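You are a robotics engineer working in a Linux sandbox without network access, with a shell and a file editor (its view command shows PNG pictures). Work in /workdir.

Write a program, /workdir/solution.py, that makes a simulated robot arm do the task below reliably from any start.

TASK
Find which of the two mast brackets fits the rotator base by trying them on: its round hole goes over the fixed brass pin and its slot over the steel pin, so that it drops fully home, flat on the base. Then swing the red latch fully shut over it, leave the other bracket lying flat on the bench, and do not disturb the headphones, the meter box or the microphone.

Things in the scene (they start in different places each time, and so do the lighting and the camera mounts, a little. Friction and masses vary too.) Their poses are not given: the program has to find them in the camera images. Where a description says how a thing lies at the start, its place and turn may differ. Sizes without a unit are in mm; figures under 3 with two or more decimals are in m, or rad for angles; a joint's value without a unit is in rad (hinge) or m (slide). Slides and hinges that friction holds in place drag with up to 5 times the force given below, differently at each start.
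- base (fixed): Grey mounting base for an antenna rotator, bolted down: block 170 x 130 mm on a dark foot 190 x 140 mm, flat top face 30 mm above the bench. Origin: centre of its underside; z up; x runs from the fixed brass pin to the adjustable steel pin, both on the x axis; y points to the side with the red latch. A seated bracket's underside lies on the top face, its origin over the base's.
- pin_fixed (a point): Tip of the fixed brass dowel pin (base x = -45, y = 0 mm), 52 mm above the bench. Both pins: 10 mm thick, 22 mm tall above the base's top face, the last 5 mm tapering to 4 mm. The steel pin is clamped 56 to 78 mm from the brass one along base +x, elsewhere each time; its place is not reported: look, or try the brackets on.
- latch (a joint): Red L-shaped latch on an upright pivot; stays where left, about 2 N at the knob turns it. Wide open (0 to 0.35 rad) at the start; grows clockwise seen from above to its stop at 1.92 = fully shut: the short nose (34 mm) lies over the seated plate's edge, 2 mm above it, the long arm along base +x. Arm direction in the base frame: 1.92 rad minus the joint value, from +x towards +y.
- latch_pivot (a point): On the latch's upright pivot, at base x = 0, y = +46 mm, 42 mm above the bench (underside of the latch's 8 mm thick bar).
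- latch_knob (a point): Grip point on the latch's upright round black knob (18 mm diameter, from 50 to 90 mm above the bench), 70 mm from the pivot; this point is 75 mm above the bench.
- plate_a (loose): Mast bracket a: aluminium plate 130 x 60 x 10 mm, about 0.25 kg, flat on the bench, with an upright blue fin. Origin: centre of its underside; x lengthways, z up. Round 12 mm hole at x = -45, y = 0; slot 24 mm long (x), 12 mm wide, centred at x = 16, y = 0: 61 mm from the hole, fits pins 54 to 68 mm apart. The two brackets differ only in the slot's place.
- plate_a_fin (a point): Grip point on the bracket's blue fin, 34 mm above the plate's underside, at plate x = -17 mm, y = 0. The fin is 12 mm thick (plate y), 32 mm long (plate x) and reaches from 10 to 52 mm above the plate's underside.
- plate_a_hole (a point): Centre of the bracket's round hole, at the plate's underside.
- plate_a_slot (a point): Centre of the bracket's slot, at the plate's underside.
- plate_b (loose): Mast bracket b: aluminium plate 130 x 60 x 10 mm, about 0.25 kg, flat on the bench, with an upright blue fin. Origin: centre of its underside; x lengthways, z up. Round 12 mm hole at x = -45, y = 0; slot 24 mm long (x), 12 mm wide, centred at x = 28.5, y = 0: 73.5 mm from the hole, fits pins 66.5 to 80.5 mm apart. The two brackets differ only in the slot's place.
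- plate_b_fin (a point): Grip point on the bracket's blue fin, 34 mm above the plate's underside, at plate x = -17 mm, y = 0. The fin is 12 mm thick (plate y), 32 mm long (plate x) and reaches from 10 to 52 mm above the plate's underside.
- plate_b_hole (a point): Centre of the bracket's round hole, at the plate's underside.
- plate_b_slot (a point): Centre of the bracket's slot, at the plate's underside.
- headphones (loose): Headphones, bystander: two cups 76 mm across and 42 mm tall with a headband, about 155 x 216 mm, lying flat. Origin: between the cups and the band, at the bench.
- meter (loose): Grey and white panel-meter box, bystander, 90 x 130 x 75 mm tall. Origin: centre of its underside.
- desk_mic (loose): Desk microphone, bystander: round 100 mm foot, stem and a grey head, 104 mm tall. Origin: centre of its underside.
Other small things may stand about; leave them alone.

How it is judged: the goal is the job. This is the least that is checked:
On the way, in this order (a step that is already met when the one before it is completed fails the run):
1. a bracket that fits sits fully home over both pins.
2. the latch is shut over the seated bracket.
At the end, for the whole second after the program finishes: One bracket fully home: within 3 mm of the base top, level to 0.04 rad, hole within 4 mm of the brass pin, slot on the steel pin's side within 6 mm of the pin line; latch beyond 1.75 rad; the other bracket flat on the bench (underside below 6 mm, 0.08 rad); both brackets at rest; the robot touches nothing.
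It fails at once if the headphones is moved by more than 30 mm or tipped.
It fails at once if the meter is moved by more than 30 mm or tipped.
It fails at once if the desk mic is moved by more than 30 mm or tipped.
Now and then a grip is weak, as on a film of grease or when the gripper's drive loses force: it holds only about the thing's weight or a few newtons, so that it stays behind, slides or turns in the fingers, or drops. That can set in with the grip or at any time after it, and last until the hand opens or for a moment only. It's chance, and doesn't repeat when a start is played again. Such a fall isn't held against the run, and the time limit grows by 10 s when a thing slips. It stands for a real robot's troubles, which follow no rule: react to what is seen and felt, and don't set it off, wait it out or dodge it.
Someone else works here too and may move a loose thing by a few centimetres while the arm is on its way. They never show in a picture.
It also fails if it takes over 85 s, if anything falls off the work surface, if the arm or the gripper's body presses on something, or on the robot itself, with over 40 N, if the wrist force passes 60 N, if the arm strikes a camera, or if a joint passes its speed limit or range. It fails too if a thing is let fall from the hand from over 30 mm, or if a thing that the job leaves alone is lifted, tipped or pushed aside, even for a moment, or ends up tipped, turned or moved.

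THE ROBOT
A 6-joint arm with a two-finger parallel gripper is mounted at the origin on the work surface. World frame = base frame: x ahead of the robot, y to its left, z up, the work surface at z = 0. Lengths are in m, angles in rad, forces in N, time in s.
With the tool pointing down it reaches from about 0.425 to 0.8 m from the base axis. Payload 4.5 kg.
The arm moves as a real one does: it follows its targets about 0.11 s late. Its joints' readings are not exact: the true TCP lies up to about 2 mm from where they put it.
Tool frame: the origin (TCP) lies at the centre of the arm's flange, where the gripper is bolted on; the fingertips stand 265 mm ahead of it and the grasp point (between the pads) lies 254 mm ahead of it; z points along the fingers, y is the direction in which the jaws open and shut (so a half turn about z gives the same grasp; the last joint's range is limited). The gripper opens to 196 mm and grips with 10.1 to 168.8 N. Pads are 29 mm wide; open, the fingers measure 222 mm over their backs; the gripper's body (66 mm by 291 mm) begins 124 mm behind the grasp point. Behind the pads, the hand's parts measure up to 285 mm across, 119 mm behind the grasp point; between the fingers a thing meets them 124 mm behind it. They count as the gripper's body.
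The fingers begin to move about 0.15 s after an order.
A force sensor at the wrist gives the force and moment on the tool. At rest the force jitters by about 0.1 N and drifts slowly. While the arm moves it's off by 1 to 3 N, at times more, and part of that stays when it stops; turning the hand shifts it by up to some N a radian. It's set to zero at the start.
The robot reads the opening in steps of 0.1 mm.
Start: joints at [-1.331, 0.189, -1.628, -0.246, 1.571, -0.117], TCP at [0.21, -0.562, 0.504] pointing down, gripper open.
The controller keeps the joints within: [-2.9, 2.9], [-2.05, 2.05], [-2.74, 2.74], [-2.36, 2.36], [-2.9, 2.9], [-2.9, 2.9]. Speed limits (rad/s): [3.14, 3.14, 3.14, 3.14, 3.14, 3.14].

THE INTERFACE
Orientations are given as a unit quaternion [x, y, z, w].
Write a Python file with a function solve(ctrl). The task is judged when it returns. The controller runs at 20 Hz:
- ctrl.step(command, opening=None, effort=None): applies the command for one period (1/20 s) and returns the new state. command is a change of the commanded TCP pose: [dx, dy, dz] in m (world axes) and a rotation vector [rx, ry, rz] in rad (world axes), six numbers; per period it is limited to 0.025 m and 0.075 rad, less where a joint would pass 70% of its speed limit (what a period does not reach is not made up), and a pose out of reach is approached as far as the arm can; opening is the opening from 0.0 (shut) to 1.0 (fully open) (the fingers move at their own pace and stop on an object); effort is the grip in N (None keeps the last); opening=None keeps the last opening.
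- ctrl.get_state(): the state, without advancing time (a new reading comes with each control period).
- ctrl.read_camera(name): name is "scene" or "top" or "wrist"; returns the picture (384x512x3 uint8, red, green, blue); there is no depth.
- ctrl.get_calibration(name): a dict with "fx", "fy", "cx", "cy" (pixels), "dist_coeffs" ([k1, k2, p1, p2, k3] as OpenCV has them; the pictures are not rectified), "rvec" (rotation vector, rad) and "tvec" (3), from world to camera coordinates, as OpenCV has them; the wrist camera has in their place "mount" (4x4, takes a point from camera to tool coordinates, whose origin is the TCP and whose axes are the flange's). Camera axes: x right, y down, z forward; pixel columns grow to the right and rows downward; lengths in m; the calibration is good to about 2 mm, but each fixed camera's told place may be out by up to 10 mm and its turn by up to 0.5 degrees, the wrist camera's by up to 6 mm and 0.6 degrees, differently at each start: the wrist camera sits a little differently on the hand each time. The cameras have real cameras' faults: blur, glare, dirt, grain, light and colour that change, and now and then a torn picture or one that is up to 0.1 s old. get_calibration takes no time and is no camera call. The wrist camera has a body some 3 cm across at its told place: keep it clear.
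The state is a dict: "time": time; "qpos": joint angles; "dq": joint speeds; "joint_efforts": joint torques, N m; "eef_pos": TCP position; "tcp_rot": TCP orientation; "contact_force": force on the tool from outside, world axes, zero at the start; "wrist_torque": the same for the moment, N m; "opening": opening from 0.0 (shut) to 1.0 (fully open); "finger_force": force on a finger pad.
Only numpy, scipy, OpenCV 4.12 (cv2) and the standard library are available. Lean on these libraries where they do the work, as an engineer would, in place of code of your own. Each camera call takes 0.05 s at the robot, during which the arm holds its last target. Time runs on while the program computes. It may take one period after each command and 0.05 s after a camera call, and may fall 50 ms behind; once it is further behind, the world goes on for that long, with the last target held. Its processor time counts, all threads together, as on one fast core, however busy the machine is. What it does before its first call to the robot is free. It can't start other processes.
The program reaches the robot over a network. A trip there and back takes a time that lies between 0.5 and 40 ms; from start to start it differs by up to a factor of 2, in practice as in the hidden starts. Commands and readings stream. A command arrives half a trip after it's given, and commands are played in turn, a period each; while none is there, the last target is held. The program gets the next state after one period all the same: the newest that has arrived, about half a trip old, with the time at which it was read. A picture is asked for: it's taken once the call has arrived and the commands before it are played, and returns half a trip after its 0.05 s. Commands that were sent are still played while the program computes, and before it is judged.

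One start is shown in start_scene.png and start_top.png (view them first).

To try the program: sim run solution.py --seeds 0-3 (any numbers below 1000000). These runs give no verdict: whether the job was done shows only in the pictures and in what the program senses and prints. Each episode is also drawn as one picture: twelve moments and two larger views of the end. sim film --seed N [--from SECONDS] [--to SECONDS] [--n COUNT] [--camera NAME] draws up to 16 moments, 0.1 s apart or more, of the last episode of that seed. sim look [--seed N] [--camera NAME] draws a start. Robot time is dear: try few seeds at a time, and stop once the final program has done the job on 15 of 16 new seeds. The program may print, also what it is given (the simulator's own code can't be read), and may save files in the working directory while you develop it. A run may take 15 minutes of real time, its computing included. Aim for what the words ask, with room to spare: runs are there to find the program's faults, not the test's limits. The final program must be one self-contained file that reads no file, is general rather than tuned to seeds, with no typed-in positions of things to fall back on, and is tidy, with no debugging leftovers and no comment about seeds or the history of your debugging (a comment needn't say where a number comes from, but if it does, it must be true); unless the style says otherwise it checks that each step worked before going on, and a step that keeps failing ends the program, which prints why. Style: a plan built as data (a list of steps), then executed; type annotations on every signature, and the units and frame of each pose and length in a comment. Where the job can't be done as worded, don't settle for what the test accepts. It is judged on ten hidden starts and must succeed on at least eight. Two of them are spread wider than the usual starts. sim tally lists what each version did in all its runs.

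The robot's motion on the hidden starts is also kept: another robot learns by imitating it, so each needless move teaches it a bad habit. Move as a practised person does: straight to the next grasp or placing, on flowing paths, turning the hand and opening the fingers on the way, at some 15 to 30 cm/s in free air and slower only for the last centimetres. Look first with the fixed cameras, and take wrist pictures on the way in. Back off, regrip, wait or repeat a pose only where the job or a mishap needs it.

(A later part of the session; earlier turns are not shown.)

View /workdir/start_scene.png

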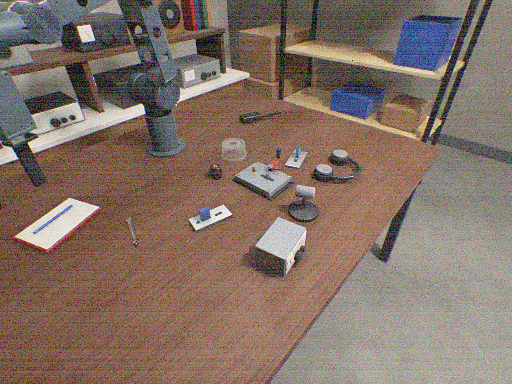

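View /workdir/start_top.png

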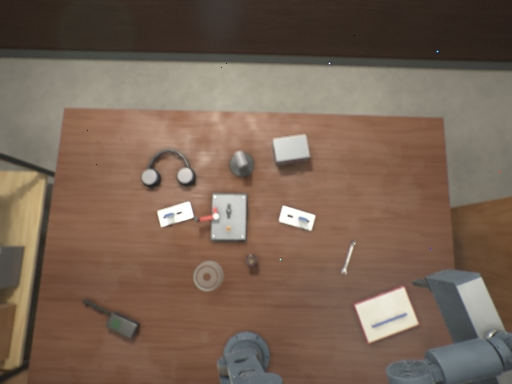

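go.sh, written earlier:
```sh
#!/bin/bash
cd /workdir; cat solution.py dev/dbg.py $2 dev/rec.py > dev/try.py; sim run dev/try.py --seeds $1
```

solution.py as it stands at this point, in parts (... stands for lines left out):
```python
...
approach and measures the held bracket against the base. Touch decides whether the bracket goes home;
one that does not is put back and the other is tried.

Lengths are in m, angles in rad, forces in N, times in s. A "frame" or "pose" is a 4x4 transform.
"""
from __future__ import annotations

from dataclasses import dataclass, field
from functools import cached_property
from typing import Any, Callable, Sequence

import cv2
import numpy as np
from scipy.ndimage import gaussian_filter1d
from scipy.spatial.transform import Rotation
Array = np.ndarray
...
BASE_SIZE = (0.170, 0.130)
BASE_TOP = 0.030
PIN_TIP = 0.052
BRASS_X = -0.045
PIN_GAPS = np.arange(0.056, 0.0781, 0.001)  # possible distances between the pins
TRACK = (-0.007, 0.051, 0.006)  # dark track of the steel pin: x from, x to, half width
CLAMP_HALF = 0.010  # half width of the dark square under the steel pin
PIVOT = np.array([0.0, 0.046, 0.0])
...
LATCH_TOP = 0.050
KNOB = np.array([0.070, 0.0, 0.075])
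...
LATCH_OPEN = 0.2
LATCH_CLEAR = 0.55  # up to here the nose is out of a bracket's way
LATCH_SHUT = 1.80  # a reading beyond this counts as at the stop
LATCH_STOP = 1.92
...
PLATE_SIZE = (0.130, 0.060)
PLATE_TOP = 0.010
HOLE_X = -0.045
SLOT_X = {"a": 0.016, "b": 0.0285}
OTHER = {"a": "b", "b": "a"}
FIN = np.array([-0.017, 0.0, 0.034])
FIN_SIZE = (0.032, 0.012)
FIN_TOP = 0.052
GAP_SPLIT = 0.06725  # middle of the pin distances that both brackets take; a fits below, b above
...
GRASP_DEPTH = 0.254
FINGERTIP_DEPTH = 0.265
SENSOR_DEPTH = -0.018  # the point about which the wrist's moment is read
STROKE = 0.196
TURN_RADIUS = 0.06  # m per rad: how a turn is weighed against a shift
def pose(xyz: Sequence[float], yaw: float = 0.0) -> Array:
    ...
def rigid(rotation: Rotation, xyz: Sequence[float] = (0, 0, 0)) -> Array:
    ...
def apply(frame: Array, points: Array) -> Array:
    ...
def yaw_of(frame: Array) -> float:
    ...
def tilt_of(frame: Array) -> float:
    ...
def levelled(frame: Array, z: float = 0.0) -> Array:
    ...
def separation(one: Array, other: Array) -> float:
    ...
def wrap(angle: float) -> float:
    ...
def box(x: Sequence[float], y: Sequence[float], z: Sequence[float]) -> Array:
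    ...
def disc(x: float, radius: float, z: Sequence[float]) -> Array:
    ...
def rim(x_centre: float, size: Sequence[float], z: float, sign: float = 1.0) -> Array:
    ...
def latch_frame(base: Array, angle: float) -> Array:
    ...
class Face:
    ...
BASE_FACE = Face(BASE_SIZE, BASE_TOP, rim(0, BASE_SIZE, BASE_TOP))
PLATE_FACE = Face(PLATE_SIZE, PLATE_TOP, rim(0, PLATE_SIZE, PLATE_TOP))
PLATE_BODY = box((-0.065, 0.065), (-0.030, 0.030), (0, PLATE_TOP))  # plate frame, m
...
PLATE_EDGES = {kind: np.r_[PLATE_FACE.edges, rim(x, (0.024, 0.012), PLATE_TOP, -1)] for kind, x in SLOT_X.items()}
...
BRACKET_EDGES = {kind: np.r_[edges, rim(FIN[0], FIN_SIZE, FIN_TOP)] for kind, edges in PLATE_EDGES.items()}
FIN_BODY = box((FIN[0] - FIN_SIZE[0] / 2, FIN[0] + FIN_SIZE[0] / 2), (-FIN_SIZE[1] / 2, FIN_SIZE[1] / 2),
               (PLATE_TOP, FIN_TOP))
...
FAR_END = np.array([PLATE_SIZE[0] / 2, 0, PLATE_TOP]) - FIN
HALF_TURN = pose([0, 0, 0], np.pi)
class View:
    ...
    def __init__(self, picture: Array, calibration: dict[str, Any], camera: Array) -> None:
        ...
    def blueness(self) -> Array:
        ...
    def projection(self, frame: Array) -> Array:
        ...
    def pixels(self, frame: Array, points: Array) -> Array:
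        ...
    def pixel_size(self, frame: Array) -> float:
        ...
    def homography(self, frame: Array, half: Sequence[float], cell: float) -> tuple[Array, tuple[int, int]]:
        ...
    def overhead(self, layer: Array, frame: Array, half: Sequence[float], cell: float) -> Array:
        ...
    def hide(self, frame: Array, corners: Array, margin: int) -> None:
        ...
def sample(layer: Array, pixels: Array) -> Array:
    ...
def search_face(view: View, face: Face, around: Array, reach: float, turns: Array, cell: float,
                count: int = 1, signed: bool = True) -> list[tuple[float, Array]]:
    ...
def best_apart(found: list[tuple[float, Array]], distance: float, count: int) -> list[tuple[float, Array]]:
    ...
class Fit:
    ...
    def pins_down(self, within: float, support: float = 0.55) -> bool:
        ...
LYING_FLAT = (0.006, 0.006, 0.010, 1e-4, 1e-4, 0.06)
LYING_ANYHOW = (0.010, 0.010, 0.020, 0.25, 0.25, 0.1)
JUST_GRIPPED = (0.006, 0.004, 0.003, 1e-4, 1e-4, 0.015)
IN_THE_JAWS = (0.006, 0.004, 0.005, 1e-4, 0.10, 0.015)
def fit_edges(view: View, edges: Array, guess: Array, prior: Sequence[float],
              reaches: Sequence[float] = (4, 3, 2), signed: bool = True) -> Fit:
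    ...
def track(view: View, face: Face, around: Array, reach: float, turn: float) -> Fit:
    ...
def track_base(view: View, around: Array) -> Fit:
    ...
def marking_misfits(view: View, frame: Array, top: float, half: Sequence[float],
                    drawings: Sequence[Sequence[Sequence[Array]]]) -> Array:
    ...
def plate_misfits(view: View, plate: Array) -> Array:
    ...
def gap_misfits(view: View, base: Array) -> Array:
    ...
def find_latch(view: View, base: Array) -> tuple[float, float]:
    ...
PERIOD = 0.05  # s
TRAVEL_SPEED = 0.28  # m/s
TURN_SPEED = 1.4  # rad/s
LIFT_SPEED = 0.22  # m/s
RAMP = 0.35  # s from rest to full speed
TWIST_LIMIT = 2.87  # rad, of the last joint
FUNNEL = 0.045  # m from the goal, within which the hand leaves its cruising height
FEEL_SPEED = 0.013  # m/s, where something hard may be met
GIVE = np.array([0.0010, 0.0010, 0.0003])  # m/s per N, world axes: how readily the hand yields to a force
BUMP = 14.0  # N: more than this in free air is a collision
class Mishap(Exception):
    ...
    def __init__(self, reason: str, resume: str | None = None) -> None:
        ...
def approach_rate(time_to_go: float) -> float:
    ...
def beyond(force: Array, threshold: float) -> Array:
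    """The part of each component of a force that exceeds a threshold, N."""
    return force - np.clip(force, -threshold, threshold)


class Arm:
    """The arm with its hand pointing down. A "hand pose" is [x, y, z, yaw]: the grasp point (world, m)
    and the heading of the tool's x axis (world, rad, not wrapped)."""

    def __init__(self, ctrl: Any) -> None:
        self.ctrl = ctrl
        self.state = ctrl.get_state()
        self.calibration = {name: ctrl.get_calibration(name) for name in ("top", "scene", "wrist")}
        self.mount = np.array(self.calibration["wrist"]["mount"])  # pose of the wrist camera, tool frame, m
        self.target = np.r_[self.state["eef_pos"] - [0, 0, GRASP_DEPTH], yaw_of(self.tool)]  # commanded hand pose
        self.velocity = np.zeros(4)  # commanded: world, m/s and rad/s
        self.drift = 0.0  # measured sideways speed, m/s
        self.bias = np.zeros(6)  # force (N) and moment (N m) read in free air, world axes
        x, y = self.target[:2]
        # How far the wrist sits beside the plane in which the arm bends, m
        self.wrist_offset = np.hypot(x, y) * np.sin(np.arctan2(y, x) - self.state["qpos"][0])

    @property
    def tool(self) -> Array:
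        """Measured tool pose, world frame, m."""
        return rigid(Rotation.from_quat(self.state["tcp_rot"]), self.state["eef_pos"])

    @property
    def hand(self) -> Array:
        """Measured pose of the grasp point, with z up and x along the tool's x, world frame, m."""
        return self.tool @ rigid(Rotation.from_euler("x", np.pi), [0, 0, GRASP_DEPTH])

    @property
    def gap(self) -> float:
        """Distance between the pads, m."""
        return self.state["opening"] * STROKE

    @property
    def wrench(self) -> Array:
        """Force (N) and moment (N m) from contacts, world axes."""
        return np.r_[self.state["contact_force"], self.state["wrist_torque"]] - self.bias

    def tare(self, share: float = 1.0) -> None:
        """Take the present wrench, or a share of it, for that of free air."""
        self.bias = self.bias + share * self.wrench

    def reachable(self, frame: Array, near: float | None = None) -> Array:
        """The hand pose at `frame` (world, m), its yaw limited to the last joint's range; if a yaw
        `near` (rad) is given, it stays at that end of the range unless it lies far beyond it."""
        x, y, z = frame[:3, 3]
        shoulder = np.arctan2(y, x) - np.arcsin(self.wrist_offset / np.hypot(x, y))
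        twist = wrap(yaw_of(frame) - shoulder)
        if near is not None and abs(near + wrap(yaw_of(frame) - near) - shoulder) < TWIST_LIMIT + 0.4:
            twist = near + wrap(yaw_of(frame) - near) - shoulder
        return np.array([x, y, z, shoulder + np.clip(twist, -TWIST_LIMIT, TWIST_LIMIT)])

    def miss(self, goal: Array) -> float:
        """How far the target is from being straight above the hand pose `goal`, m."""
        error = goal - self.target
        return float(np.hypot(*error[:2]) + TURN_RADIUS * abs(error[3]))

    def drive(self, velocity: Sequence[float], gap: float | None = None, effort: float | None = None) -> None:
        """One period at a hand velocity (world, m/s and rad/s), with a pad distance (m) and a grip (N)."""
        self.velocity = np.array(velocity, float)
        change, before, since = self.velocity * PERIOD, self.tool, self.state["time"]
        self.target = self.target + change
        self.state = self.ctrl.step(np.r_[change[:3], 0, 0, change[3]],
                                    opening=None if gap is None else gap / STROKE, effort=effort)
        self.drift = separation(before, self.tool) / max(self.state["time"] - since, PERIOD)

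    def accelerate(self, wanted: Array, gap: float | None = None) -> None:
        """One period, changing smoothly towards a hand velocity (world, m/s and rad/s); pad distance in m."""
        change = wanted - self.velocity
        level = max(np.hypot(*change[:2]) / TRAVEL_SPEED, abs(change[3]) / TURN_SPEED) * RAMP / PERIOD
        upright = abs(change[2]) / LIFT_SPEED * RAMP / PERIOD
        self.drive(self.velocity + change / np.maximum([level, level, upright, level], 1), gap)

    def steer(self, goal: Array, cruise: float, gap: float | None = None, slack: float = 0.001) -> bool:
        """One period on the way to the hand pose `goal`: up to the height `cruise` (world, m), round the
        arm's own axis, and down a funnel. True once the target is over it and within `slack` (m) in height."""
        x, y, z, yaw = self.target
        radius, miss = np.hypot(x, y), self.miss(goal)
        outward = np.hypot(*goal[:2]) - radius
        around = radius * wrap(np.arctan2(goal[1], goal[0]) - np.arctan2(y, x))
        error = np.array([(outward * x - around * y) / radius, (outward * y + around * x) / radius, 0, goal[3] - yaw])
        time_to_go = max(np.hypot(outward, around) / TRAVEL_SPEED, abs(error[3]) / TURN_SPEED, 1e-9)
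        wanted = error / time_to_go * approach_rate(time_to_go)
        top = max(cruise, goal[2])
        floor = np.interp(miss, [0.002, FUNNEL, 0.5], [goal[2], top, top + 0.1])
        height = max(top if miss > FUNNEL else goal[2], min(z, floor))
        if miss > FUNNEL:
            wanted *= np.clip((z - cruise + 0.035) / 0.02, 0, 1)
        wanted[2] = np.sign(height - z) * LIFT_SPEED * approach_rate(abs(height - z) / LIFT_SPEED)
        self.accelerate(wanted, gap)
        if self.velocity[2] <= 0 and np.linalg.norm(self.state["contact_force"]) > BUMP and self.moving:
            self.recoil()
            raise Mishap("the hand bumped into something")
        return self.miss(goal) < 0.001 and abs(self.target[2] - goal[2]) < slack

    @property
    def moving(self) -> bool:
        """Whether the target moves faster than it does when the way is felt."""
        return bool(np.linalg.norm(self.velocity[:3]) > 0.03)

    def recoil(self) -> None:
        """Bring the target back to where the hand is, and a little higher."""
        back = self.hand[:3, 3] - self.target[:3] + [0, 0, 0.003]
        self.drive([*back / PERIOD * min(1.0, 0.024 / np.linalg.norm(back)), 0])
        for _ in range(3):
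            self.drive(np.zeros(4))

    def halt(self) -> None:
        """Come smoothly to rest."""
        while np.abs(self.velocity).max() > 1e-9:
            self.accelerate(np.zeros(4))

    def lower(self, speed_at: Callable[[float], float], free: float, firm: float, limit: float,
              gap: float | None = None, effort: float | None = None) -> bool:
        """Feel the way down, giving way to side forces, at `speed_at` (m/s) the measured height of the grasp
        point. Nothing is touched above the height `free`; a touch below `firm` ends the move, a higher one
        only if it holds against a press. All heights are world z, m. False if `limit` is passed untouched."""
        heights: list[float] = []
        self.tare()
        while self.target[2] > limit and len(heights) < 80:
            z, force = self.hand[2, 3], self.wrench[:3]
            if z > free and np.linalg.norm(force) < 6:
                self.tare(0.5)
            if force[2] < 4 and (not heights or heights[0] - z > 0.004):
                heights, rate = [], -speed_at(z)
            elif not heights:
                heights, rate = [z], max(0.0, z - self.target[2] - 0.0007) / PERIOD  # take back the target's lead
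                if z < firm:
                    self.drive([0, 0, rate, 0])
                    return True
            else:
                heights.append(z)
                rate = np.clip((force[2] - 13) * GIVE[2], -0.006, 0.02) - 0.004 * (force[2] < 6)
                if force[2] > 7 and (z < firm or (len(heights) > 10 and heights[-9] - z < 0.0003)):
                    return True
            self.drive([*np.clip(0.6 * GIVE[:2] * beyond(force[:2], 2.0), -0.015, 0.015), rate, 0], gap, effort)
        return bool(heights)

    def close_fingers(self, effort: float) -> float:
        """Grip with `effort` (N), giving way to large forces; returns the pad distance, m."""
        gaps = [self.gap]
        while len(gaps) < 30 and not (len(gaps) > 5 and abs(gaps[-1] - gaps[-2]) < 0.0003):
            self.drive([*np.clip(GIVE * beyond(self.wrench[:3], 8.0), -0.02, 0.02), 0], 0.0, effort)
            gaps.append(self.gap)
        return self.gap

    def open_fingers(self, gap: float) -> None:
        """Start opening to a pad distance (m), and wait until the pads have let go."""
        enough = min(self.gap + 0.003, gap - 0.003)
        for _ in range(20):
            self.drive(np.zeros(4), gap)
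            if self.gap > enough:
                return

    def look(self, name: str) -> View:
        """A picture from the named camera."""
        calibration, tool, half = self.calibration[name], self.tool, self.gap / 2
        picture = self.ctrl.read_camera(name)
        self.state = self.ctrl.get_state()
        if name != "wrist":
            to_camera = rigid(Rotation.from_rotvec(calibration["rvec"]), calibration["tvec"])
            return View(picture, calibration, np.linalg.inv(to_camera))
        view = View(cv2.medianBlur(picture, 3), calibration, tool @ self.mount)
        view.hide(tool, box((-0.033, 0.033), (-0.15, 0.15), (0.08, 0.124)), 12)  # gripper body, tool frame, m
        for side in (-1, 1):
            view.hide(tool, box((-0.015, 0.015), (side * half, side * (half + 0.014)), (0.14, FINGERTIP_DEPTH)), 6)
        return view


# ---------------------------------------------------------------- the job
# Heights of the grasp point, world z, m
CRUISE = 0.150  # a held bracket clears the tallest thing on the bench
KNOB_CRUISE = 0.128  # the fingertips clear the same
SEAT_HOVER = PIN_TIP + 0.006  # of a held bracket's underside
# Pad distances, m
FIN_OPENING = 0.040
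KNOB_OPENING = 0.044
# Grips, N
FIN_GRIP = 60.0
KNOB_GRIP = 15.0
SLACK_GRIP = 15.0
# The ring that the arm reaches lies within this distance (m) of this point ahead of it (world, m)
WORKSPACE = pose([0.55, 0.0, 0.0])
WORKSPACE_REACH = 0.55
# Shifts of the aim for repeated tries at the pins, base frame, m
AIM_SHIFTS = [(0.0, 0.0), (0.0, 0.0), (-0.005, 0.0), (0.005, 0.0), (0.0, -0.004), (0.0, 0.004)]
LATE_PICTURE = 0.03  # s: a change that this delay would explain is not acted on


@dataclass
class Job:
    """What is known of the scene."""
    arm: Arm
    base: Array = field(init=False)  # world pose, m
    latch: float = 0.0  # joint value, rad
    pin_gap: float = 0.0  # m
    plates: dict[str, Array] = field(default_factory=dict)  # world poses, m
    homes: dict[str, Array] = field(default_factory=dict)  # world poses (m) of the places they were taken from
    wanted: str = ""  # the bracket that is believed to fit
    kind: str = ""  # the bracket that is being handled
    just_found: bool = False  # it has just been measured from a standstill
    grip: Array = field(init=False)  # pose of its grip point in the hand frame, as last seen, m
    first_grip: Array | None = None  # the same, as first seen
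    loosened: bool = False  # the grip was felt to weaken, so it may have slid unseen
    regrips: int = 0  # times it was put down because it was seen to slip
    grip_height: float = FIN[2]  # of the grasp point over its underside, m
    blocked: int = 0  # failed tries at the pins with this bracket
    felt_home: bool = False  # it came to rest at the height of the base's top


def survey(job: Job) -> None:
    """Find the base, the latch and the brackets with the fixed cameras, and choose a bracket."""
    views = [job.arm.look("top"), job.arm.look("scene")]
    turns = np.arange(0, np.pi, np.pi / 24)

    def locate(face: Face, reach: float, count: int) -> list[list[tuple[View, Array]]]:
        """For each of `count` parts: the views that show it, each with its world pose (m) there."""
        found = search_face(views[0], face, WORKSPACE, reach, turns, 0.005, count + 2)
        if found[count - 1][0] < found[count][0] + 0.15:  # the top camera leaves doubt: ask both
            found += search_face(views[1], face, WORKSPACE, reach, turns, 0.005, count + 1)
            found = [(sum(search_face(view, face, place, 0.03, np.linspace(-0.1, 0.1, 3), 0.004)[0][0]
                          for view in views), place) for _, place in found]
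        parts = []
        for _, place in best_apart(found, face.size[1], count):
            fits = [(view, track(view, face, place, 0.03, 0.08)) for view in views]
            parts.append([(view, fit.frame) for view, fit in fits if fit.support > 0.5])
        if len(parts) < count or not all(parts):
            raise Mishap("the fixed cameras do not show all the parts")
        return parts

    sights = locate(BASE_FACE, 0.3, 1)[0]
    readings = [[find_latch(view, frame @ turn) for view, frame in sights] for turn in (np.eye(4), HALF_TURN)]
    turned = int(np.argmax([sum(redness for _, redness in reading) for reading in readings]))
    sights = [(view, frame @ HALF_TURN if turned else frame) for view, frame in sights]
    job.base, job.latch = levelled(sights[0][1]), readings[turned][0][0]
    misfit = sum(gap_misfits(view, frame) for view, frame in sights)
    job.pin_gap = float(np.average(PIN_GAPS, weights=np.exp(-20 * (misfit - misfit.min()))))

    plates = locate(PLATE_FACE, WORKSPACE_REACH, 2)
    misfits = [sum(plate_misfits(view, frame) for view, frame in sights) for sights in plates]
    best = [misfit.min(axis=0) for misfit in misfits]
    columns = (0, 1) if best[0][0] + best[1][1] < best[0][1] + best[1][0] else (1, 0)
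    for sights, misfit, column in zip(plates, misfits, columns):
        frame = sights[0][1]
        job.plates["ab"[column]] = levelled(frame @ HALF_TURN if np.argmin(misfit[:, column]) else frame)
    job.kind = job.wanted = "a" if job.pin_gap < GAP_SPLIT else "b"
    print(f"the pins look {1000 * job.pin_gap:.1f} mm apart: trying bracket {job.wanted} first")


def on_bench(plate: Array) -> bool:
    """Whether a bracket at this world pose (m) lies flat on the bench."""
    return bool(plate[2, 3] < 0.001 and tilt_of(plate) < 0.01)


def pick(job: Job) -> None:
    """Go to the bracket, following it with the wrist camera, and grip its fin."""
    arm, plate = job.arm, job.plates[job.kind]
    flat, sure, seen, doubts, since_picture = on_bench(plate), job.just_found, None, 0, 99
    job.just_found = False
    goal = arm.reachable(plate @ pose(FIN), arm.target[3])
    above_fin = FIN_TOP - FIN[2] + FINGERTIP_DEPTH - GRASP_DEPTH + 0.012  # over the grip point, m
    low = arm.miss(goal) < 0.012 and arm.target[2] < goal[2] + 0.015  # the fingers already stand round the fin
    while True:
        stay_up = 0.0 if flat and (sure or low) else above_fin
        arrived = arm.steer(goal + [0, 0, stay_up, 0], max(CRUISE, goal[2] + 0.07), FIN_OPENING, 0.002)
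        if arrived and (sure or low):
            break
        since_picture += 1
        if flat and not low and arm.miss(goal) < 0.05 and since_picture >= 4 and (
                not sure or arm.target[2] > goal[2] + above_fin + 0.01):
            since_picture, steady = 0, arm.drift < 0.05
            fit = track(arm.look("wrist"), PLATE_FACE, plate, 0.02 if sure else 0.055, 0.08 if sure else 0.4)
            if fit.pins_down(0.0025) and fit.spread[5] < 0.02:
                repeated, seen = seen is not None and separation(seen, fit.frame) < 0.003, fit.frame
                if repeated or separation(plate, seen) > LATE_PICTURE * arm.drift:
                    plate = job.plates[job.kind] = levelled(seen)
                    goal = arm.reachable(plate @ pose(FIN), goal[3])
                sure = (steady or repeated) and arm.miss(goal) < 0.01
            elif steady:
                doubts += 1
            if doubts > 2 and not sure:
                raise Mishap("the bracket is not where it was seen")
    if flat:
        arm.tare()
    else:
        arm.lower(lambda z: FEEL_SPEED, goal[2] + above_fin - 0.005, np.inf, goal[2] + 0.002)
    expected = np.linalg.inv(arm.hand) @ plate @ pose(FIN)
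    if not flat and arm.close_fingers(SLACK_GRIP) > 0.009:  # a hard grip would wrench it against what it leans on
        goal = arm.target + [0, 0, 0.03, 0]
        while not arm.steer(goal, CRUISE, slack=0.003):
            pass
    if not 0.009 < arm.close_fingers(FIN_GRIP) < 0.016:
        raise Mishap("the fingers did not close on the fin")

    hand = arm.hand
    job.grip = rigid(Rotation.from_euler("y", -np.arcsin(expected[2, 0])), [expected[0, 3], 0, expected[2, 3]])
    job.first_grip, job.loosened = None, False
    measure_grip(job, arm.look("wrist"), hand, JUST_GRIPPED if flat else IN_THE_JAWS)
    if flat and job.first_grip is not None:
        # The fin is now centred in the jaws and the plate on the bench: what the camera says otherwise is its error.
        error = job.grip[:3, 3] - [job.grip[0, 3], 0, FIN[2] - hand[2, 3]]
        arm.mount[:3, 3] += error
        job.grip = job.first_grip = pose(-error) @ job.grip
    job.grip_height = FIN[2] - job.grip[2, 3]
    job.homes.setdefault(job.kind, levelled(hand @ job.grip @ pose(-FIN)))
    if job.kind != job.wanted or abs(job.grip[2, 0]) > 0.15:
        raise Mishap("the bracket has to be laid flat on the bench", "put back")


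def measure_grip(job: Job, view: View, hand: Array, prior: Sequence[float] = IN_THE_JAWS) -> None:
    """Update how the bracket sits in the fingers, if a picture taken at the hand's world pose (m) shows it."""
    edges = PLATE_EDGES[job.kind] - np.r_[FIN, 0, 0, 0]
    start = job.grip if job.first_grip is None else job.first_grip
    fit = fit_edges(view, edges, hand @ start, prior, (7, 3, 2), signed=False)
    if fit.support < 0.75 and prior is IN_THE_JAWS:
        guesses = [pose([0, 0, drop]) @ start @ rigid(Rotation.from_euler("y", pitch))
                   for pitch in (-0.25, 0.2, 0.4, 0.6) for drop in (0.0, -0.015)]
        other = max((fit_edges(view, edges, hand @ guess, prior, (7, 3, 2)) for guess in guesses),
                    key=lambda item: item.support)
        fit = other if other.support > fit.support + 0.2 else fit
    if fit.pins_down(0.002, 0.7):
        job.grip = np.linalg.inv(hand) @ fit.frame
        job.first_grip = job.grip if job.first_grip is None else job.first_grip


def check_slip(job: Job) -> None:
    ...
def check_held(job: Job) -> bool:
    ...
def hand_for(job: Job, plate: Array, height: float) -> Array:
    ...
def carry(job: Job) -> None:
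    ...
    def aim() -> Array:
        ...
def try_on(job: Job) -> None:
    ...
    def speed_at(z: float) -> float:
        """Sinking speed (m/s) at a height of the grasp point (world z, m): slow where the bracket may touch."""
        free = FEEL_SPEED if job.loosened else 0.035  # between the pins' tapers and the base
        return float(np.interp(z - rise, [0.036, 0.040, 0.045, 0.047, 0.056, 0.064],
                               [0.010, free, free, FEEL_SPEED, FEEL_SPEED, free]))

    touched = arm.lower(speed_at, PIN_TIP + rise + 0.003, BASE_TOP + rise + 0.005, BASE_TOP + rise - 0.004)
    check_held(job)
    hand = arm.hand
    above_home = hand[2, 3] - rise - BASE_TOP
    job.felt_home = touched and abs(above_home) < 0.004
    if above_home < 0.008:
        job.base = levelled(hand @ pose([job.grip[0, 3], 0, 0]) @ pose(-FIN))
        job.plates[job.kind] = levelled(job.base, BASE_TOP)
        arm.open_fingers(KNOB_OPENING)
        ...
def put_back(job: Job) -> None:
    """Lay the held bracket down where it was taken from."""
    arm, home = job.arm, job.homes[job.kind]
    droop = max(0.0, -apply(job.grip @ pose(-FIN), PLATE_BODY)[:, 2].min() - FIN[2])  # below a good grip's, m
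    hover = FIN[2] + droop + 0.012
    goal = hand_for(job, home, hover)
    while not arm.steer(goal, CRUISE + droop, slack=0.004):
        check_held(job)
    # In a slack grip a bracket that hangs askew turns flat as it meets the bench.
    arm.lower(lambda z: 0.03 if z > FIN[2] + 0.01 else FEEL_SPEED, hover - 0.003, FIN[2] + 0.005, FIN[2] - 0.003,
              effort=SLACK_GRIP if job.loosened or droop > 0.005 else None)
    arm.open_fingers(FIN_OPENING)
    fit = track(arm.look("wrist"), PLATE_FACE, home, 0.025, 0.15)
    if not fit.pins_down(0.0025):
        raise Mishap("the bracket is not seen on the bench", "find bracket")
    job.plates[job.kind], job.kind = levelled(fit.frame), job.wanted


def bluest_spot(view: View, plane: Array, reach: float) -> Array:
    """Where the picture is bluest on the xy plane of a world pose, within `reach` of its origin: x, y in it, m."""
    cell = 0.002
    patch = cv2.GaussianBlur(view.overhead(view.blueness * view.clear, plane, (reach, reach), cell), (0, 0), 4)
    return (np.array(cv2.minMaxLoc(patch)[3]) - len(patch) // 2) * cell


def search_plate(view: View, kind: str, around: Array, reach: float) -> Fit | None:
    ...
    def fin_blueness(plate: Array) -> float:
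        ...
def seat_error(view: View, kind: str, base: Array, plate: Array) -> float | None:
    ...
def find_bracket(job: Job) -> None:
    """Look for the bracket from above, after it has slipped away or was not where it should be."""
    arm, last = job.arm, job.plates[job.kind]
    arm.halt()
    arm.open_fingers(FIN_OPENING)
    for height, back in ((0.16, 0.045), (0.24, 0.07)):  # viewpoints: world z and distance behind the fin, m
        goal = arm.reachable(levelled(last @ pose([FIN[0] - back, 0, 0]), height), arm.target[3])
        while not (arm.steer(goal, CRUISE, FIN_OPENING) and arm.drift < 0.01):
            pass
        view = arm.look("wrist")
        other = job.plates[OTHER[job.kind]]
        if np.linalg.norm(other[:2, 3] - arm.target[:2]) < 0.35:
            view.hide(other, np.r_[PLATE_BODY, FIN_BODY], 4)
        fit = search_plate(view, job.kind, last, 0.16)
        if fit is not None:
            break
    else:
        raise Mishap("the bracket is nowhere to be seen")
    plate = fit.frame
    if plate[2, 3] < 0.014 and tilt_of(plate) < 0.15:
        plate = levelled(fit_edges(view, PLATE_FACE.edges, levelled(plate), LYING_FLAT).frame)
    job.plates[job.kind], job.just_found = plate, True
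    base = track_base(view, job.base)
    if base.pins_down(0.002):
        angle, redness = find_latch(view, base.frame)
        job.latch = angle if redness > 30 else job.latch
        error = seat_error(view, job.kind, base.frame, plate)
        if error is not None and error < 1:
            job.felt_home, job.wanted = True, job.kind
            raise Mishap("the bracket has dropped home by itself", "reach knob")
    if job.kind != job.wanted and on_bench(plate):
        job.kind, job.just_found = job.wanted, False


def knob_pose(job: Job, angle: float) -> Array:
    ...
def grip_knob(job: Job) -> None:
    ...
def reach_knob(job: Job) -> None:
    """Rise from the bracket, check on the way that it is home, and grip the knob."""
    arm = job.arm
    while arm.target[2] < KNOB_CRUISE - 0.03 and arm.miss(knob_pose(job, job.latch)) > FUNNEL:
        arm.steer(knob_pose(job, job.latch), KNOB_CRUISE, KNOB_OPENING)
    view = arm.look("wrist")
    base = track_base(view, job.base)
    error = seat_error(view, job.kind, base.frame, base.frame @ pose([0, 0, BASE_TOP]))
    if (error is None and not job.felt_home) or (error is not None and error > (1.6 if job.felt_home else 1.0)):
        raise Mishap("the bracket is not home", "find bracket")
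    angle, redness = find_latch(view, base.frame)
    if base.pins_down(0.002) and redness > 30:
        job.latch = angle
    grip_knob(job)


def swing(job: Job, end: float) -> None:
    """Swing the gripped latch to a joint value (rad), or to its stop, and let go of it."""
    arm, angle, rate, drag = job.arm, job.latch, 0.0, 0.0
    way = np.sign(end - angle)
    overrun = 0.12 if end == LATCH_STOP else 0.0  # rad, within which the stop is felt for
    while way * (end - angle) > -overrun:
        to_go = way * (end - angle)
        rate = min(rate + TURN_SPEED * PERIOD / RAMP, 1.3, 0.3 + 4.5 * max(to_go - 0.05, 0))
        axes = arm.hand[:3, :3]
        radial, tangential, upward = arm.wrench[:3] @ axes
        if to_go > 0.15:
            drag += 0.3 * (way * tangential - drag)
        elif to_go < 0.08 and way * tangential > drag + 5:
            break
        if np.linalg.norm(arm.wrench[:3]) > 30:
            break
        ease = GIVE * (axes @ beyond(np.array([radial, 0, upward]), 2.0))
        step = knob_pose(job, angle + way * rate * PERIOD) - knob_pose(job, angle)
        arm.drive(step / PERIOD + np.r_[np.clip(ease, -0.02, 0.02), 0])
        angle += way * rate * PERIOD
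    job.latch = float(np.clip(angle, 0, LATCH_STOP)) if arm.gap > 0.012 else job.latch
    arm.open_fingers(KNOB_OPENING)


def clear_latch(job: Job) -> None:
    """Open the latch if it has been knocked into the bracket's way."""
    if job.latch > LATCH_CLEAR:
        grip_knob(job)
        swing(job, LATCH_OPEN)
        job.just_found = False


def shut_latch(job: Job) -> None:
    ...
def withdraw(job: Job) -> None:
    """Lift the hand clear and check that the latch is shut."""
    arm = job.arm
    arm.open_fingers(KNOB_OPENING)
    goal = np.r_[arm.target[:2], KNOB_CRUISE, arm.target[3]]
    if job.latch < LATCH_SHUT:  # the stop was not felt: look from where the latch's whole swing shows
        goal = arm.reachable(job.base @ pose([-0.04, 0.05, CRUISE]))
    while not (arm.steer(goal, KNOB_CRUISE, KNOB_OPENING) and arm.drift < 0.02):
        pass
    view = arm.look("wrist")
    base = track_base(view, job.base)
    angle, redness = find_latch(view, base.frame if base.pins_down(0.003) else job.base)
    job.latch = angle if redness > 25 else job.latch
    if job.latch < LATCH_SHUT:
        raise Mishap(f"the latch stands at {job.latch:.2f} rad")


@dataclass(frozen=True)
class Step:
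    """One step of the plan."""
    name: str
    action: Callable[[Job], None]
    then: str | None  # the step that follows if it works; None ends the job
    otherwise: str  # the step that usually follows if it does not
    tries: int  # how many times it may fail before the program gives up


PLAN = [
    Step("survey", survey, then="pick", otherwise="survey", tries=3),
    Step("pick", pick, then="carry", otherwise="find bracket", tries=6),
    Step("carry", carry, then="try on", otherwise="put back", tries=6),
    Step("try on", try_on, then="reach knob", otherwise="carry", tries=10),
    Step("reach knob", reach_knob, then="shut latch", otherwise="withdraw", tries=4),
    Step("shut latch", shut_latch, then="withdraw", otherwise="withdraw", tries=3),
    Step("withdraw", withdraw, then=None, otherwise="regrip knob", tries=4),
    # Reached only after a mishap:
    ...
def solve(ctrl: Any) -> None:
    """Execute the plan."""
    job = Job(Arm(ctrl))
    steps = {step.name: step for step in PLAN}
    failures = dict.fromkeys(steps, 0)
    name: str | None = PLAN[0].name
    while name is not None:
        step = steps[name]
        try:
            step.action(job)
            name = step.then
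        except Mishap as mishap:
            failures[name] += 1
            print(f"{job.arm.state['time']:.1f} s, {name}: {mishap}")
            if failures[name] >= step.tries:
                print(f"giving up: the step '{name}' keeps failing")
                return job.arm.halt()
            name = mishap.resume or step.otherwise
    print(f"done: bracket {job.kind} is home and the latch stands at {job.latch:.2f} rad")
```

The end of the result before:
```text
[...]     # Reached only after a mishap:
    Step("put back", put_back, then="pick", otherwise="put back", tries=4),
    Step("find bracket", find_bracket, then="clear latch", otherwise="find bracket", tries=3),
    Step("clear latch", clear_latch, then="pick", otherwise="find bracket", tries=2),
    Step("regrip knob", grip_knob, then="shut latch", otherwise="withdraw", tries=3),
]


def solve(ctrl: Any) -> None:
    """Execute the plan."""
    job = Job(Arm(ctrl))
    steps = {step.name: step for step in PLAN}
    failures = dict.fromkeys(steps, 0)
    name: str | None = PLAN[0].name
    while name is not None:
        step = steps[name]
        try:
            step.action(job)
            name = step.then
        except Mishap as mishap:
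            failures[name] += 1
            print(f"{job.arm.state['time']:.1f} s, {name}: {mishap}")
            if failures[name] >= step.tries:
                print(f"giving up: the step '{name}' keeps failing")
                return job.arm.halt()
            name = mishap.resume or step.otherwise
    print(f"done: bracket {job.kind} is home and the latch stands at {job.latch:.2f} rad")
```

```bash
cd /workdir; python3 - <<'E'
exec(open('dev/ed.py').read())
rep("from dataclasses","from collections import deque\nfrom dataclasses")
rep('''        self.velocity = np.zeros(4)  # commanded''','''        self.trail = deque([self.target], maxlen=6)  # the last few of them
        self.deadline = np.inf  # s, by when the present move must be over
        self.velocity = np.zeros(4)  # commanded''')
rep('''        self.target = self.target + change
''','''        self.target = self.target + change
        self.trail.append(self.target)
''')
rep('''        x, y, z, yaw = self.target
        radius, miss''','''        if self.state["time"] > self.deadline:
            raise Mishap("the hand does not get there")
        self.resync()
        x, y, z, yaw = self.target
        radius, miss''')
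between("        if self.velocity[2] <= 0 and np.linalg","    def recoil",'''        fast = self.velocity[2] <= 0 and np.linalg.norm(self.velocity[:3]) > 0.03
        if fast and np.linalg.norm(self.state["contact_force"]) > BUMP:
            self.recoil()
            raise Mishap("the hand bumped into something")
        return self.miss(goal) < 0.001 and abs(self.target[2] - goal[2]) < slack

    def resync(self) -> None:
        """The controller drops what it cannot reach: where the hand has settled elsewhere, take its word."""
        hand, weights = self.hand, np.array([1, 1, 1, 2 * TURN_RADIUS])
        error = np.r_[hand[:3, 3] - self.target[:3], wrap(yaw_of(hand) - self.target[3])]
        settled = np.ptp(self.trail, axis=0) * weights < 0.002
        settled[:2] = settled[:2].all()
        self.target = self.target + error * (settled & (np.abs(error) * weights > 0.005))

''')
between("# The ring that the arm","# Shifts of the aim",'''RELEASE_OPENING = 0.030  # keeps the fingers off the latch's pivot
# Where the fixed cameras search: round the middle of the arm's reach (world pose, m), and how far (m)
WORKSPACE = pose([0.55, 0.0, 0.0])
BASE_REACH = 0.35
PLATE_REACH = 0.55
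# Places from which to look for a lost bracket: x, y from where it was last known (its frame) and world z, m
VIEWPOINTS = [(-0.06, 0.0, 0.16), (-0.09, 0.0, 0.24), (-0.10, 0.09, 0.18), (-0.10, -0.09, 0.18)]
''')
rep('''RELEASE_OPENING = 0.030  # keeps the fingers off the latch's pivot
''','')
rep("KNOB_OPENING = 0.044\n","KNOB_OPENING = 0.044\nRELEASE_OPENING = 0.030  # keeps the fingers off the latch's pivot\n")
rep("locate(BASE_FACE, 0.3, 1)","locate(BASE_FACE, BASE_REACH, 1)")
rep("WORKSPACE_REACH","PLATE_REACH")
rep("LATE_PICTURE = 0.03","STEP_TIME = 12.0  # s that a step's moves may take\nLATE_PICTURE = 0.03")
rep('''    for height, back in ((0.16, 0.045), (0.24, 0.07)):  # viewpoints: world z and distance behind the fin, m
        goal = arm.reachable(levelled(last @ pose([FIN[0] - back, 0, 0]), height), arm.target[3])
''','''    for viewpoint in VIEWPOINTS:
        goal = arm.reachable(levelled(last) @ pose(viewpoint), arm.target[3])
''')
between("def pick(job","def measure_grip",'''def reach_fin(job: Job) -> None:
    """Go to the bracket, following it with the wrist camera, and bring the open fingers round its fin."""
    arm, plate = job.arm, job.plates[job.kind]
    goal = arm.reachable(plate @ pose(FIN), arm.target[3])
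    flat = on_bench(plate)
    astride = flat and arm.miss(goal) < 0.012 and arm.target[2] < FIN_TOP  # it has only just been laid down
    sure, seen, doubts, since_picture = job.just_found or astride, None, 0, 99
    job.just_found = False
    while not (arm.steer(goal + [0, 0, 0 if flat and sure else OVER_FIN, 0], max(CRUISE, goal[2] + 0.07),
                         FIN_OPENING, 0.002) and sure):
        since_picture += 1
        in_time = not sure or arm.target[2] > goal[2] + OVER_FIN + 0.01
        if not (flat and in_time and arm.miss(goal) < 0.05 and since_picture >= 4):
            continue
        since_picture, steady = 0, arm.drift < 0.05
        fit = track(arm.look("wrist"), PLATE_FACE, plate, 0.055, 0.4)
        if fit.pins_down(0.0025) and fit.spread[5] < 0.02:
            repeated, seen = seen is not None and separation(seen, fit.frame) < 0.003, fit.frame
            if repeated or separation(plate, seen) > LATE_PICTURE * arm.drift:
                plate = job.plates[job.kind] = levelled(seen)
                goal = arm.reachable(plate @ pose(FIN), goal[3])
            sure = (steady or repeated) and arm.miss(goal) < 0.01
        elif steady and not sure:
            doubts += 1
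            if doubts > 2:
                raise Mishap("the bracket is not where it was seen")
    if flat:
        arm.tare()
    else:
        arm.lower(lambda z: FEEL_SPEED, goal[2] + OVER_FIN - 0.005, np.inf, goal[2] + 0.002)


def grip_fin(job: Job) -> None:
    """Grip the fin, and measure how the bracket sits in the fingers."""
    arm, plate = job.arm, job.plates[job.kind]
    flat = on_bench(plate)
    expected = np.linalg.inv(arm.hand) @ plate @ pose(FIN)
    if not flat and arm.close_fingers(SLACK_GRIP) > 0.009:  # a hard grip would wrench it against what it leans on
        free = arm.target + [0, 0, 0.03, 0]
        while not arm.steer(free, CRUISE, slack=0.003):
            pass
    if not 0.009 < arm.close_fingers(FIN_GRIP) < 0.016:
        raise Mishap("the fingers did not close on the fin")

    hand = arm.hand
    job.grip = rigid(Rotation.from_euler("y", -np.arcsin(expected[2, 0])), [expected[0, 3], 0, expected[2, 3]])
    job.first_grip, job.loosened = None, False
    measure_grip(job, arm.look("wrist"), hand, JUST_GRIPPED if flat else IN_THE_JAWS)
    if flat and job.first_grip is not None:
        # The fin is now centred in the jaws and the plate on the bench: what the camera says otherwise is
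        # the error of its mount. The tool's y and z are the hand's reversed, so adding it takes it out.
        error = job.grip[:3, 3] - [job.grip[0, 3], 0, FIN[2] - hand[2, 3]]
        arm.mount[:3, 3] += error
        job.grip = job.first_grip = pose(-error) @ job.grip
    job.grip_height = FIN[2] - job.grip[2, 3]
    job.homes.setdefault(job.kind, levelled(hand @ job.grip @ pose(-FIN)))
    if job.kind != job.wanted or abs(job.grip[2, 0]) > 0.15:
        raise Mishap("the bracket has to be laid flat on the bench", "put back")


''')
rep("# Pad distances, m\n","OVER_FIN = 0.041  # above the fin's grip point, the fingertips clear its top\n# Pad distances, m\n")
rep('''job.plates[job.kind] = levelled(job.base, BASE_TOP)
        arm.open_fingers(KNOB_OPENING)''','''job.plates[job.kind] = levelled(job.base, BASE_TOP)
        arm.open_fingers(RELEASE_OPENING)''')
rep('''        arm.steer(knob_pose(job, job.latch), KNOB_CRUISE, KNOB_OPENING)
    view''','''        arm.steer(knob_pose(job, job.latch), KNOB_CRUISE)
    view''')
between("    arm.lower(lambda z: 0.03 if z > FIN[2]","def bluest_spot",'''    touched = arm.lower(lambda z: 0.03 if z > FIN[2] + 0.01 else FEEL_SPEED, hover - 0.003, FIN[2] + 0.005,
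                        FIN[2] - 0.003, SLACK_GRIP if job.loosened or droop > 0.005 else None)
    felt_bench = touched and arm.hand[2, 3] < FIN[2] + 0.005
    arm.open_fingers(FIN_OPENING)
    fit = track(arm.look("wrist"), PLATE_FACE, home, 0.025, 0.15)
    if fit.pins_down(0.0025) and abs(fit.frame[2, 3]) < 0.014:
        home = levelled(fit.frame)
    elif not felt_bench:
        raise Mishap("the bracket is not seen flat on the bench", "find bracket")
    job.plates[job.kind], job.kind = home, job.wanted


''')
rep('''              gap: float | None = None, effort: float | None = None) -> bool:
        """Feel''','''              effort: float | None = None) -> bool:
        """Feel''')
rep("rate, 0], gap, effort)","rate, 0], effort=effort)")
rep('''False if `limit` is passed untouched."""''','''False if `limit` is passed untouched.
        `effort` changes the grip (N)."""''')
between("def swing(","def clear_latch",'''def swing(job: Job, end: float) -> None:
    """Swing the gripped latch to a joint value (rad), or until its stop is felt, and let go of it."""
    arm, angle, rate, drag, grip_gap = job.arm, job.latch, 0.0, 0.0, job.arm.gap
    way = np.sign(end - angle)
    overrun = 0.12 if end == LATCH_STOP else 0.0  # rad, within which the stop is felt for
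    job.felt_stop = False
    while (to_go := way * (end - angle)) > -overrun and not job.felt_stop:
        if abs(arm.gap - grip_gap) > 0.004 or np.linalg.norm(arm.wrench[:3]) > 30:  # slipping, or stuck
            angle -= way * (0.07 + 0.11 * rate)  # the latch lags behind the target
            break
        rate = min(rate + TURN_SPEED * PERIOD / RAMP, 1.3, 0.3 + 4.5 * max(to_go - 0.05, 0))
        axes = arm.hand[:3, :3]
        radial, _, upward = arm.wrench[:3] @ axes
        ease = np.clip(GIVE * (axes @ beyond(np.array([radial, 0, upward]), 2.0)), -0.02, 0.02)
        step = knob_pose(job, angle + way * rate * PERIOD) - knob_pose(job, angle)
        arm.drive(step / PERIOD + np.r_[ease, 0])
        angle += way * rate * PERIOD
        resistance = way * arm.wrench[:3] @ arm.hand[:3, 1]
        if to_go > 0.15:
            drag += 0.3 * (resistance - drag)
        job.felt_stop = to_go < 0.08 and resistance > drag + 5
    job.latch = float(np.clip(angle, 0, LATCH_STOP))
    arm.open_fingers(KNOB_OPENING)


''')
rep("    felt_home: bool = False  # it came to rest at the height of the base's top\n","    felt_home: bool = False  # it came to rest at the height of the base's top\n    felt_stop: bool = False  # the latch was felt to reach its stop\n")
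rep("    if job.latch < LATCH_SHUT:  # the stop was not felt: look from","    if not job.felt_stop:  # look from")
rep("job.latch = angle if redness > 25 else job.latch","job.latch = angle if redness > (40 if job.felt_stop else 25) else job.latch")
rep('''        raise Mishap(f"the latch stands at''','''        job.felt_stop = False
        raise Mishap(f"the latch stands at''')
rep('''    Step("pick", pick, then="carry", otherwise="find bracket", tries=6),
''','''    Step("reach fin", reach_fin, then="grip fin", otherwise="find bracket", tries=4),
    Step("grip fin", grip_fin, then="carry", otherwise="find bracket", tries=5),
''')
rep('then="pick"','then="reach fin"')
rep('''        step = steps[name]
''','''        step = steps[name]
        job.arm.deadline = job.arm.state["time"] + STEP_TIME
''')
rep('''                return job.arm.halt()''','''                job.arm.halt()
                return''')
save()
E
sed -i 's/"pick"/"reach fin"/' dev/inj_wrong.py
F='grep -v measure_grip\|carry74\|reach_fin48\|drawn\|printed'
dev/go.sh 12 dev/inj_wrong.py | $F; dev/go.sh 9,11 | $F
```

```text
seed 12: ran (30.2 s, 0.21 s of it while the program computed)
  peaks (forces smoothed over 0.04 s; joint_speed as a share of its limit): {'wrist_N': 22.05, 'joint_speed': 0.58}
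    the pins look 64.8 mm apart: trying bracket a first
    0.10 > reach fin h 249.0 gh 34.0 latch 0.06 twist -0.12
    2.82 > grip fin h 43.7 gh 34.0 latch 0.06 twist 2.87
    3.27 > carry h 35.9 gh 35.9 latch 0.06 twist 2.87
      6.27 track_base74 [556.3  51.    2.3] rpy [ 0.    -0.    -0.257] sup 0.76 sp [0.5 0.7 3.6] z 149 dr 0.226
      6.47 track_base74 [556.5  51.2   1.1] rpy [ 0.    -0.    -0.256] sup 0.92 sp [0.4 0.3 2.3] z 135 dr 0.137
      6.67 track_base74 [556.7  51.3  -1.1] rpy [ 0.    -0.    -0.257] sup 0.94 sp [0.4 0.1 1.9] z 111 dr 0.056
      6.88 track_base74 [556.7  51.1  -2.1] rpy [ 0.    0.   -0.26] sup 0.94 sp [0.4 0.1 1.9] z 96 dr 0.012
    6.92 > try on h 98.4 gh 35.9 latch 0.06 twist 0.22
      lower True 83.3 [-4.7  0.9  7.8] [ 0.31  1.43 -0.02] cx -7
    8.8 s, try on: the bracket missed the pins
    8.78 > carry h 86.5 gh 35.9 latch 0.06 twist 0.22
      8.97 track_base74 [557.   51.   -1.7] rpy [ 0.    0.   -0.26] sup 0.94 sp [0.4 0.1 1.9] z 94 dr 0.015
    9.03 > try on h 94.6 gh 35.9 latch 0.06 twist 0.23
      lower True 83.0 [-4.9  1.5 10.3] [ 0.41  1.34 -0.06] cx 8
    10.7 s, try on: bracket b stands on the steel pin and does not fit
    10.68 > put back h 83.0 gh 35.9 latch 0.06 twist 0.23
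      lower True 35.9 [ 1.8 -0.4 12.5] [-0.33 -0.86  0.01] cx 27
      15.18 put_back48 [ 432.7 -241.1    1.6] rpy [-0.     0.     2.769] sup 1.00 sp [0.4 0.2 5.2] z 35 dr 0.002
    15.18 > reach fin h 35.4 gh 35.9 latch 0.06 twist 2.87
    18.88 > grip fin h 43.8 gh 35.9 latch 0.06 twist 0.97
    19.34 > carry h 36.1 gh 36.1 latch 0.06 twist 0.97
      20.99 track_base74 [556.8  51.1  -1.2] rpy [-0.    -0.    -0.263] sup 0.89 sp [0.3 0.3 2.5] z 147 dr 0.271
      21.19 track_base74 [556.3  47.2  -5. ] rpy [ 0.     0.    -0.257] sup 0.91 sp [0.4 0.2 2.1] z 129 dr 0.132
      21.39 track_base74 [556.8  51.4  -3.5] rpy [-0.    0.   -0.26] sup 0.92 sp [0.4 0.1 2. ] z 106 dr 0.044
      21.59 track_base74 [556.9  51.2  -3.7] rpy [ 0.     0.    -0.259] sup 0.94 sp [0.4 0.1 1.9] z 95 dr 0.015
    21.64 > try on h 96.4 gh 36.1 latch 0.06 twist 0.23
      lower True 66.1 [-0.5 -0.1  5.2] [0.06 0.17 0.  ] cx -6
    23.64 > reach knob h 65.8 gh 36.1 latch 0.06 twist 0.23
      24.00 track_base74 [556.9  51.2  -4.4] rpy [-0.     0.    -0.261] sup 0.80 sp [0.4 0.1 2.3] z 98 dr 0.001
      24.00 seat_error70 [556.9  50.8  28.5] rpy [ 0.     0.027 -0.255] sup 0.91 sp [0.2 0.1 3.3] z 98 dr 0.001
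      latch [  0.08 103.79]
    26.15 > shut latch h 77.2 gh 36.1 latch 0.08 twist -1.42
    28.30 > withdraw h 77.3 gh 36.1 latch 1.92 twist 0.30
      28.90 track_base74 [556.8  51.5  -3.2] rpy [ 0.    -0.    -0.257] sup 1.00 sp [1.5 0.7 3.7] z 128 dr 0.000
      latch [ 1.92 81.08]
    done: bracket a is home and the latch stands at 1.92 rad
    log data/run_18223.pkl
1 run
seed 9: ran (17.73 s, 0.46 s of it while the program computed)
  peaks (forces smoothed over 0.04 s; joint_speed as a share of its limit): {'wrist_N': 19.43, 'joint_speed': 0.39}; upsets: ['plate_a was moved 22 mm at 9.2 s']
    0.00 > survey h 249.0 gh 34.0 latch 0.00 twist -0.12
    the pins look 72.2 mm apart: trying bracket b first
    0.10 > reach fin h 249.0 gh 34.0 latch 0.34 twist -0.12
    3.05 > grip fin h 45.5 gh 34.0 latch 0.34 twist 1.35
    3.50 > carry h 36.6 gh 36.7 latch 0.34 twist 1.35
    3.8 s, carry: the grip has gone weak
    3.75 > put back h 44.9 gh 36.7 latch 0.34 twist 1.35
    4.0 s, put back: the bracket slipped out of the fingers
    3.95 > find bracket h 68.8 gh 36.7 latch 0.34 twist 1.35
      FOUND (array([ 447.5, -151.8,    4.2]), array([-0.02,  0.02, -1.78]), np.float64(0.99))
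      4.90 find_bracket48 [ 447.7 -151.7    2.1] rpy [-0.     0.    -1.782] sup 1.00 sp [0.2 0.1 3.2] z 159 dr 0.002
      4.90 track_base74 [458.5  31.3   0. ] rpy [0.    0.    0.265] sup 0.00 sp [ 6.  6. 60.] z 159 dr 0.002
    4.90 > clear latch h 156.0 gh 36.7 latch 0.34 twist 1.44
    4.90 > reach fin h 156.0 gh 36.7 latch 0.34 twist 1.44
    6.28 > grip fin h 43.2 gh 36.7 latch 0.34 twist 1.34
    6.72 > carry h 35.8 gh 35.8 latch 0.34 twist 1.34
      8.82 track_base74 [471.5  39.4   0.2] rpy [ 0.    -0.     0.235] sup 0.93 sp [1.  2.9 3.8] z 149 dr 0.206
      9.03 track_base74 [471.6  39.2   1.2] rpy [ 0.   -0.    0.23] sup 0.95 sp [0.6 0.3 2.8] z 134 dr 0.125
      9.23 track_base74 [471.5  39.1   0.2] rpy [-0.    -0.     0.227] sup 0.90 sp [0.5 0.1 2.4] z 111 dr 0.073
      9.43 track_base74 [471.4  39.1  -0.2] rpy [-0.    -0.     0.223] sup 0.96 sp [0.4 0.1 2. ] z 96 dr 0.023
    9.48 > try on h 98.3 gh 35.8 latch 0.34 twist -0.31
    11.48 > reach knob h 65.5 gh 35.8 latch 0.34 twist -0.30
      11.83 track_base74 [471.5  39.1  -0.2] rpy [-0.    -0.     0.223] sup 0.96 sp [0.4 0.1 2. ] z 98 dr 0.001
      11.83 seat_error70 [471.5  39.   31.6] rpy [0.    0.008 0.227] sup 0.93 sp [0.2 0.1 3.6] z 98 dr 0.001
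      latch [ 0.32 60.41]
    13.83 > shut latch h 77.0 gh 35.8 latch 0.32 twist -1.65
    15.83 > withdraw h 76.8 gh 35.8 latch 1.92 twist -0.12
      16.43 track_base74 [471.4  38.5  -1.3] rpy [-0.     0.     0.229] sup 1.00 sp [1.5 0.7 3.9] z 128 dr 0.000
      latch [ 1.92 35.83]
    done: bracket b is home and the latch stands at 1.92 rad
    log data/run_60464.pkl
seed 11: ran (14.56 s, 0.28 s of it while the program computed)
  peaks (forces smoothed over 0.04 s; joint_speed as a share of its limit): {'wrist_N': 20.86, 'joint_speed': 0.47}
    0.00 > survey h 249.0 gh 34.0 latch 0.00 twist -0.12
    the pins look 60.5 mm apart: trying bracket a first
    0.10 > reach fin h 249.0 gh 34.0 latch 0.32 twist -0.12
    2.67 > grip fin h 43.9 gh 34.0 latch 0.32 twist 1.90
    3.12 > carry h 36.2 gh 36.2 latch 0.32 twist 1.90
      5.47 track_base74 [478.1  39.    0.7] rpy [ 0.    -0.    -0.374] sup 0.75 sp [1.  2.7 9.1] z 149 dr 0.294
      5.67 track_base74 [475.5  38.9  -0.4] rpy [ 0.    -0.    -0.374] sup 0.96 sp [0.5 0.2 2.6] z 135 dr 0.138
      5.88 track_base74 [476.   38.7  -1.9] rpy [ 0.     0.    -0.375] sup 0.96 sp [0.4 0.1 2.2] z 111 dr 0.052
      6.08 track_base74 [476.3  38.7  -2.6] rpy [ 0.     0.    -0.378] sup 0.94 sp [0.4 0.1 2.2] z 96 dr 0.023
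    6.13 > try on h 98.6 gh 36.2 latch 0.32 twist 0.32
    8.08 > reach knob h 66.0 gh 36.2 latch 0.32 twist 0.32
      8.43 track_base74 [476.5  38.9  -1.7] rpy [ 0.    -0.    -0.378] sup 0.94 sp [0.4 0.1 2.1] z 99 dr 0.001
      8.43 seat_error70 [476.3  38.5  37.1] rpy [ 0.     0.033 -0.377] sup 0.90 sp [0.2 0.1 4.2] z 99 dr 0.001
      latch [  0.34 103.13]
    10.38 > shut latch h 78.5 gh 36.2 latch 0.34 twist -1.06
    12.58 > withdraw h 78.2 gh 36.2 latch 1.92 twist 0.46
      13.18 track_base74 [476.4  39.9   0.5] rpy [-0.     0.    -0.379] sup 1.00 sp [1.9 2.8 4.1] z 128 dr 0.000
      latch [ 1.92 26.18]
    done: bracket a is home and the latch stands at 1.92 rad
    log data/run_77416.pkl
2 run
```

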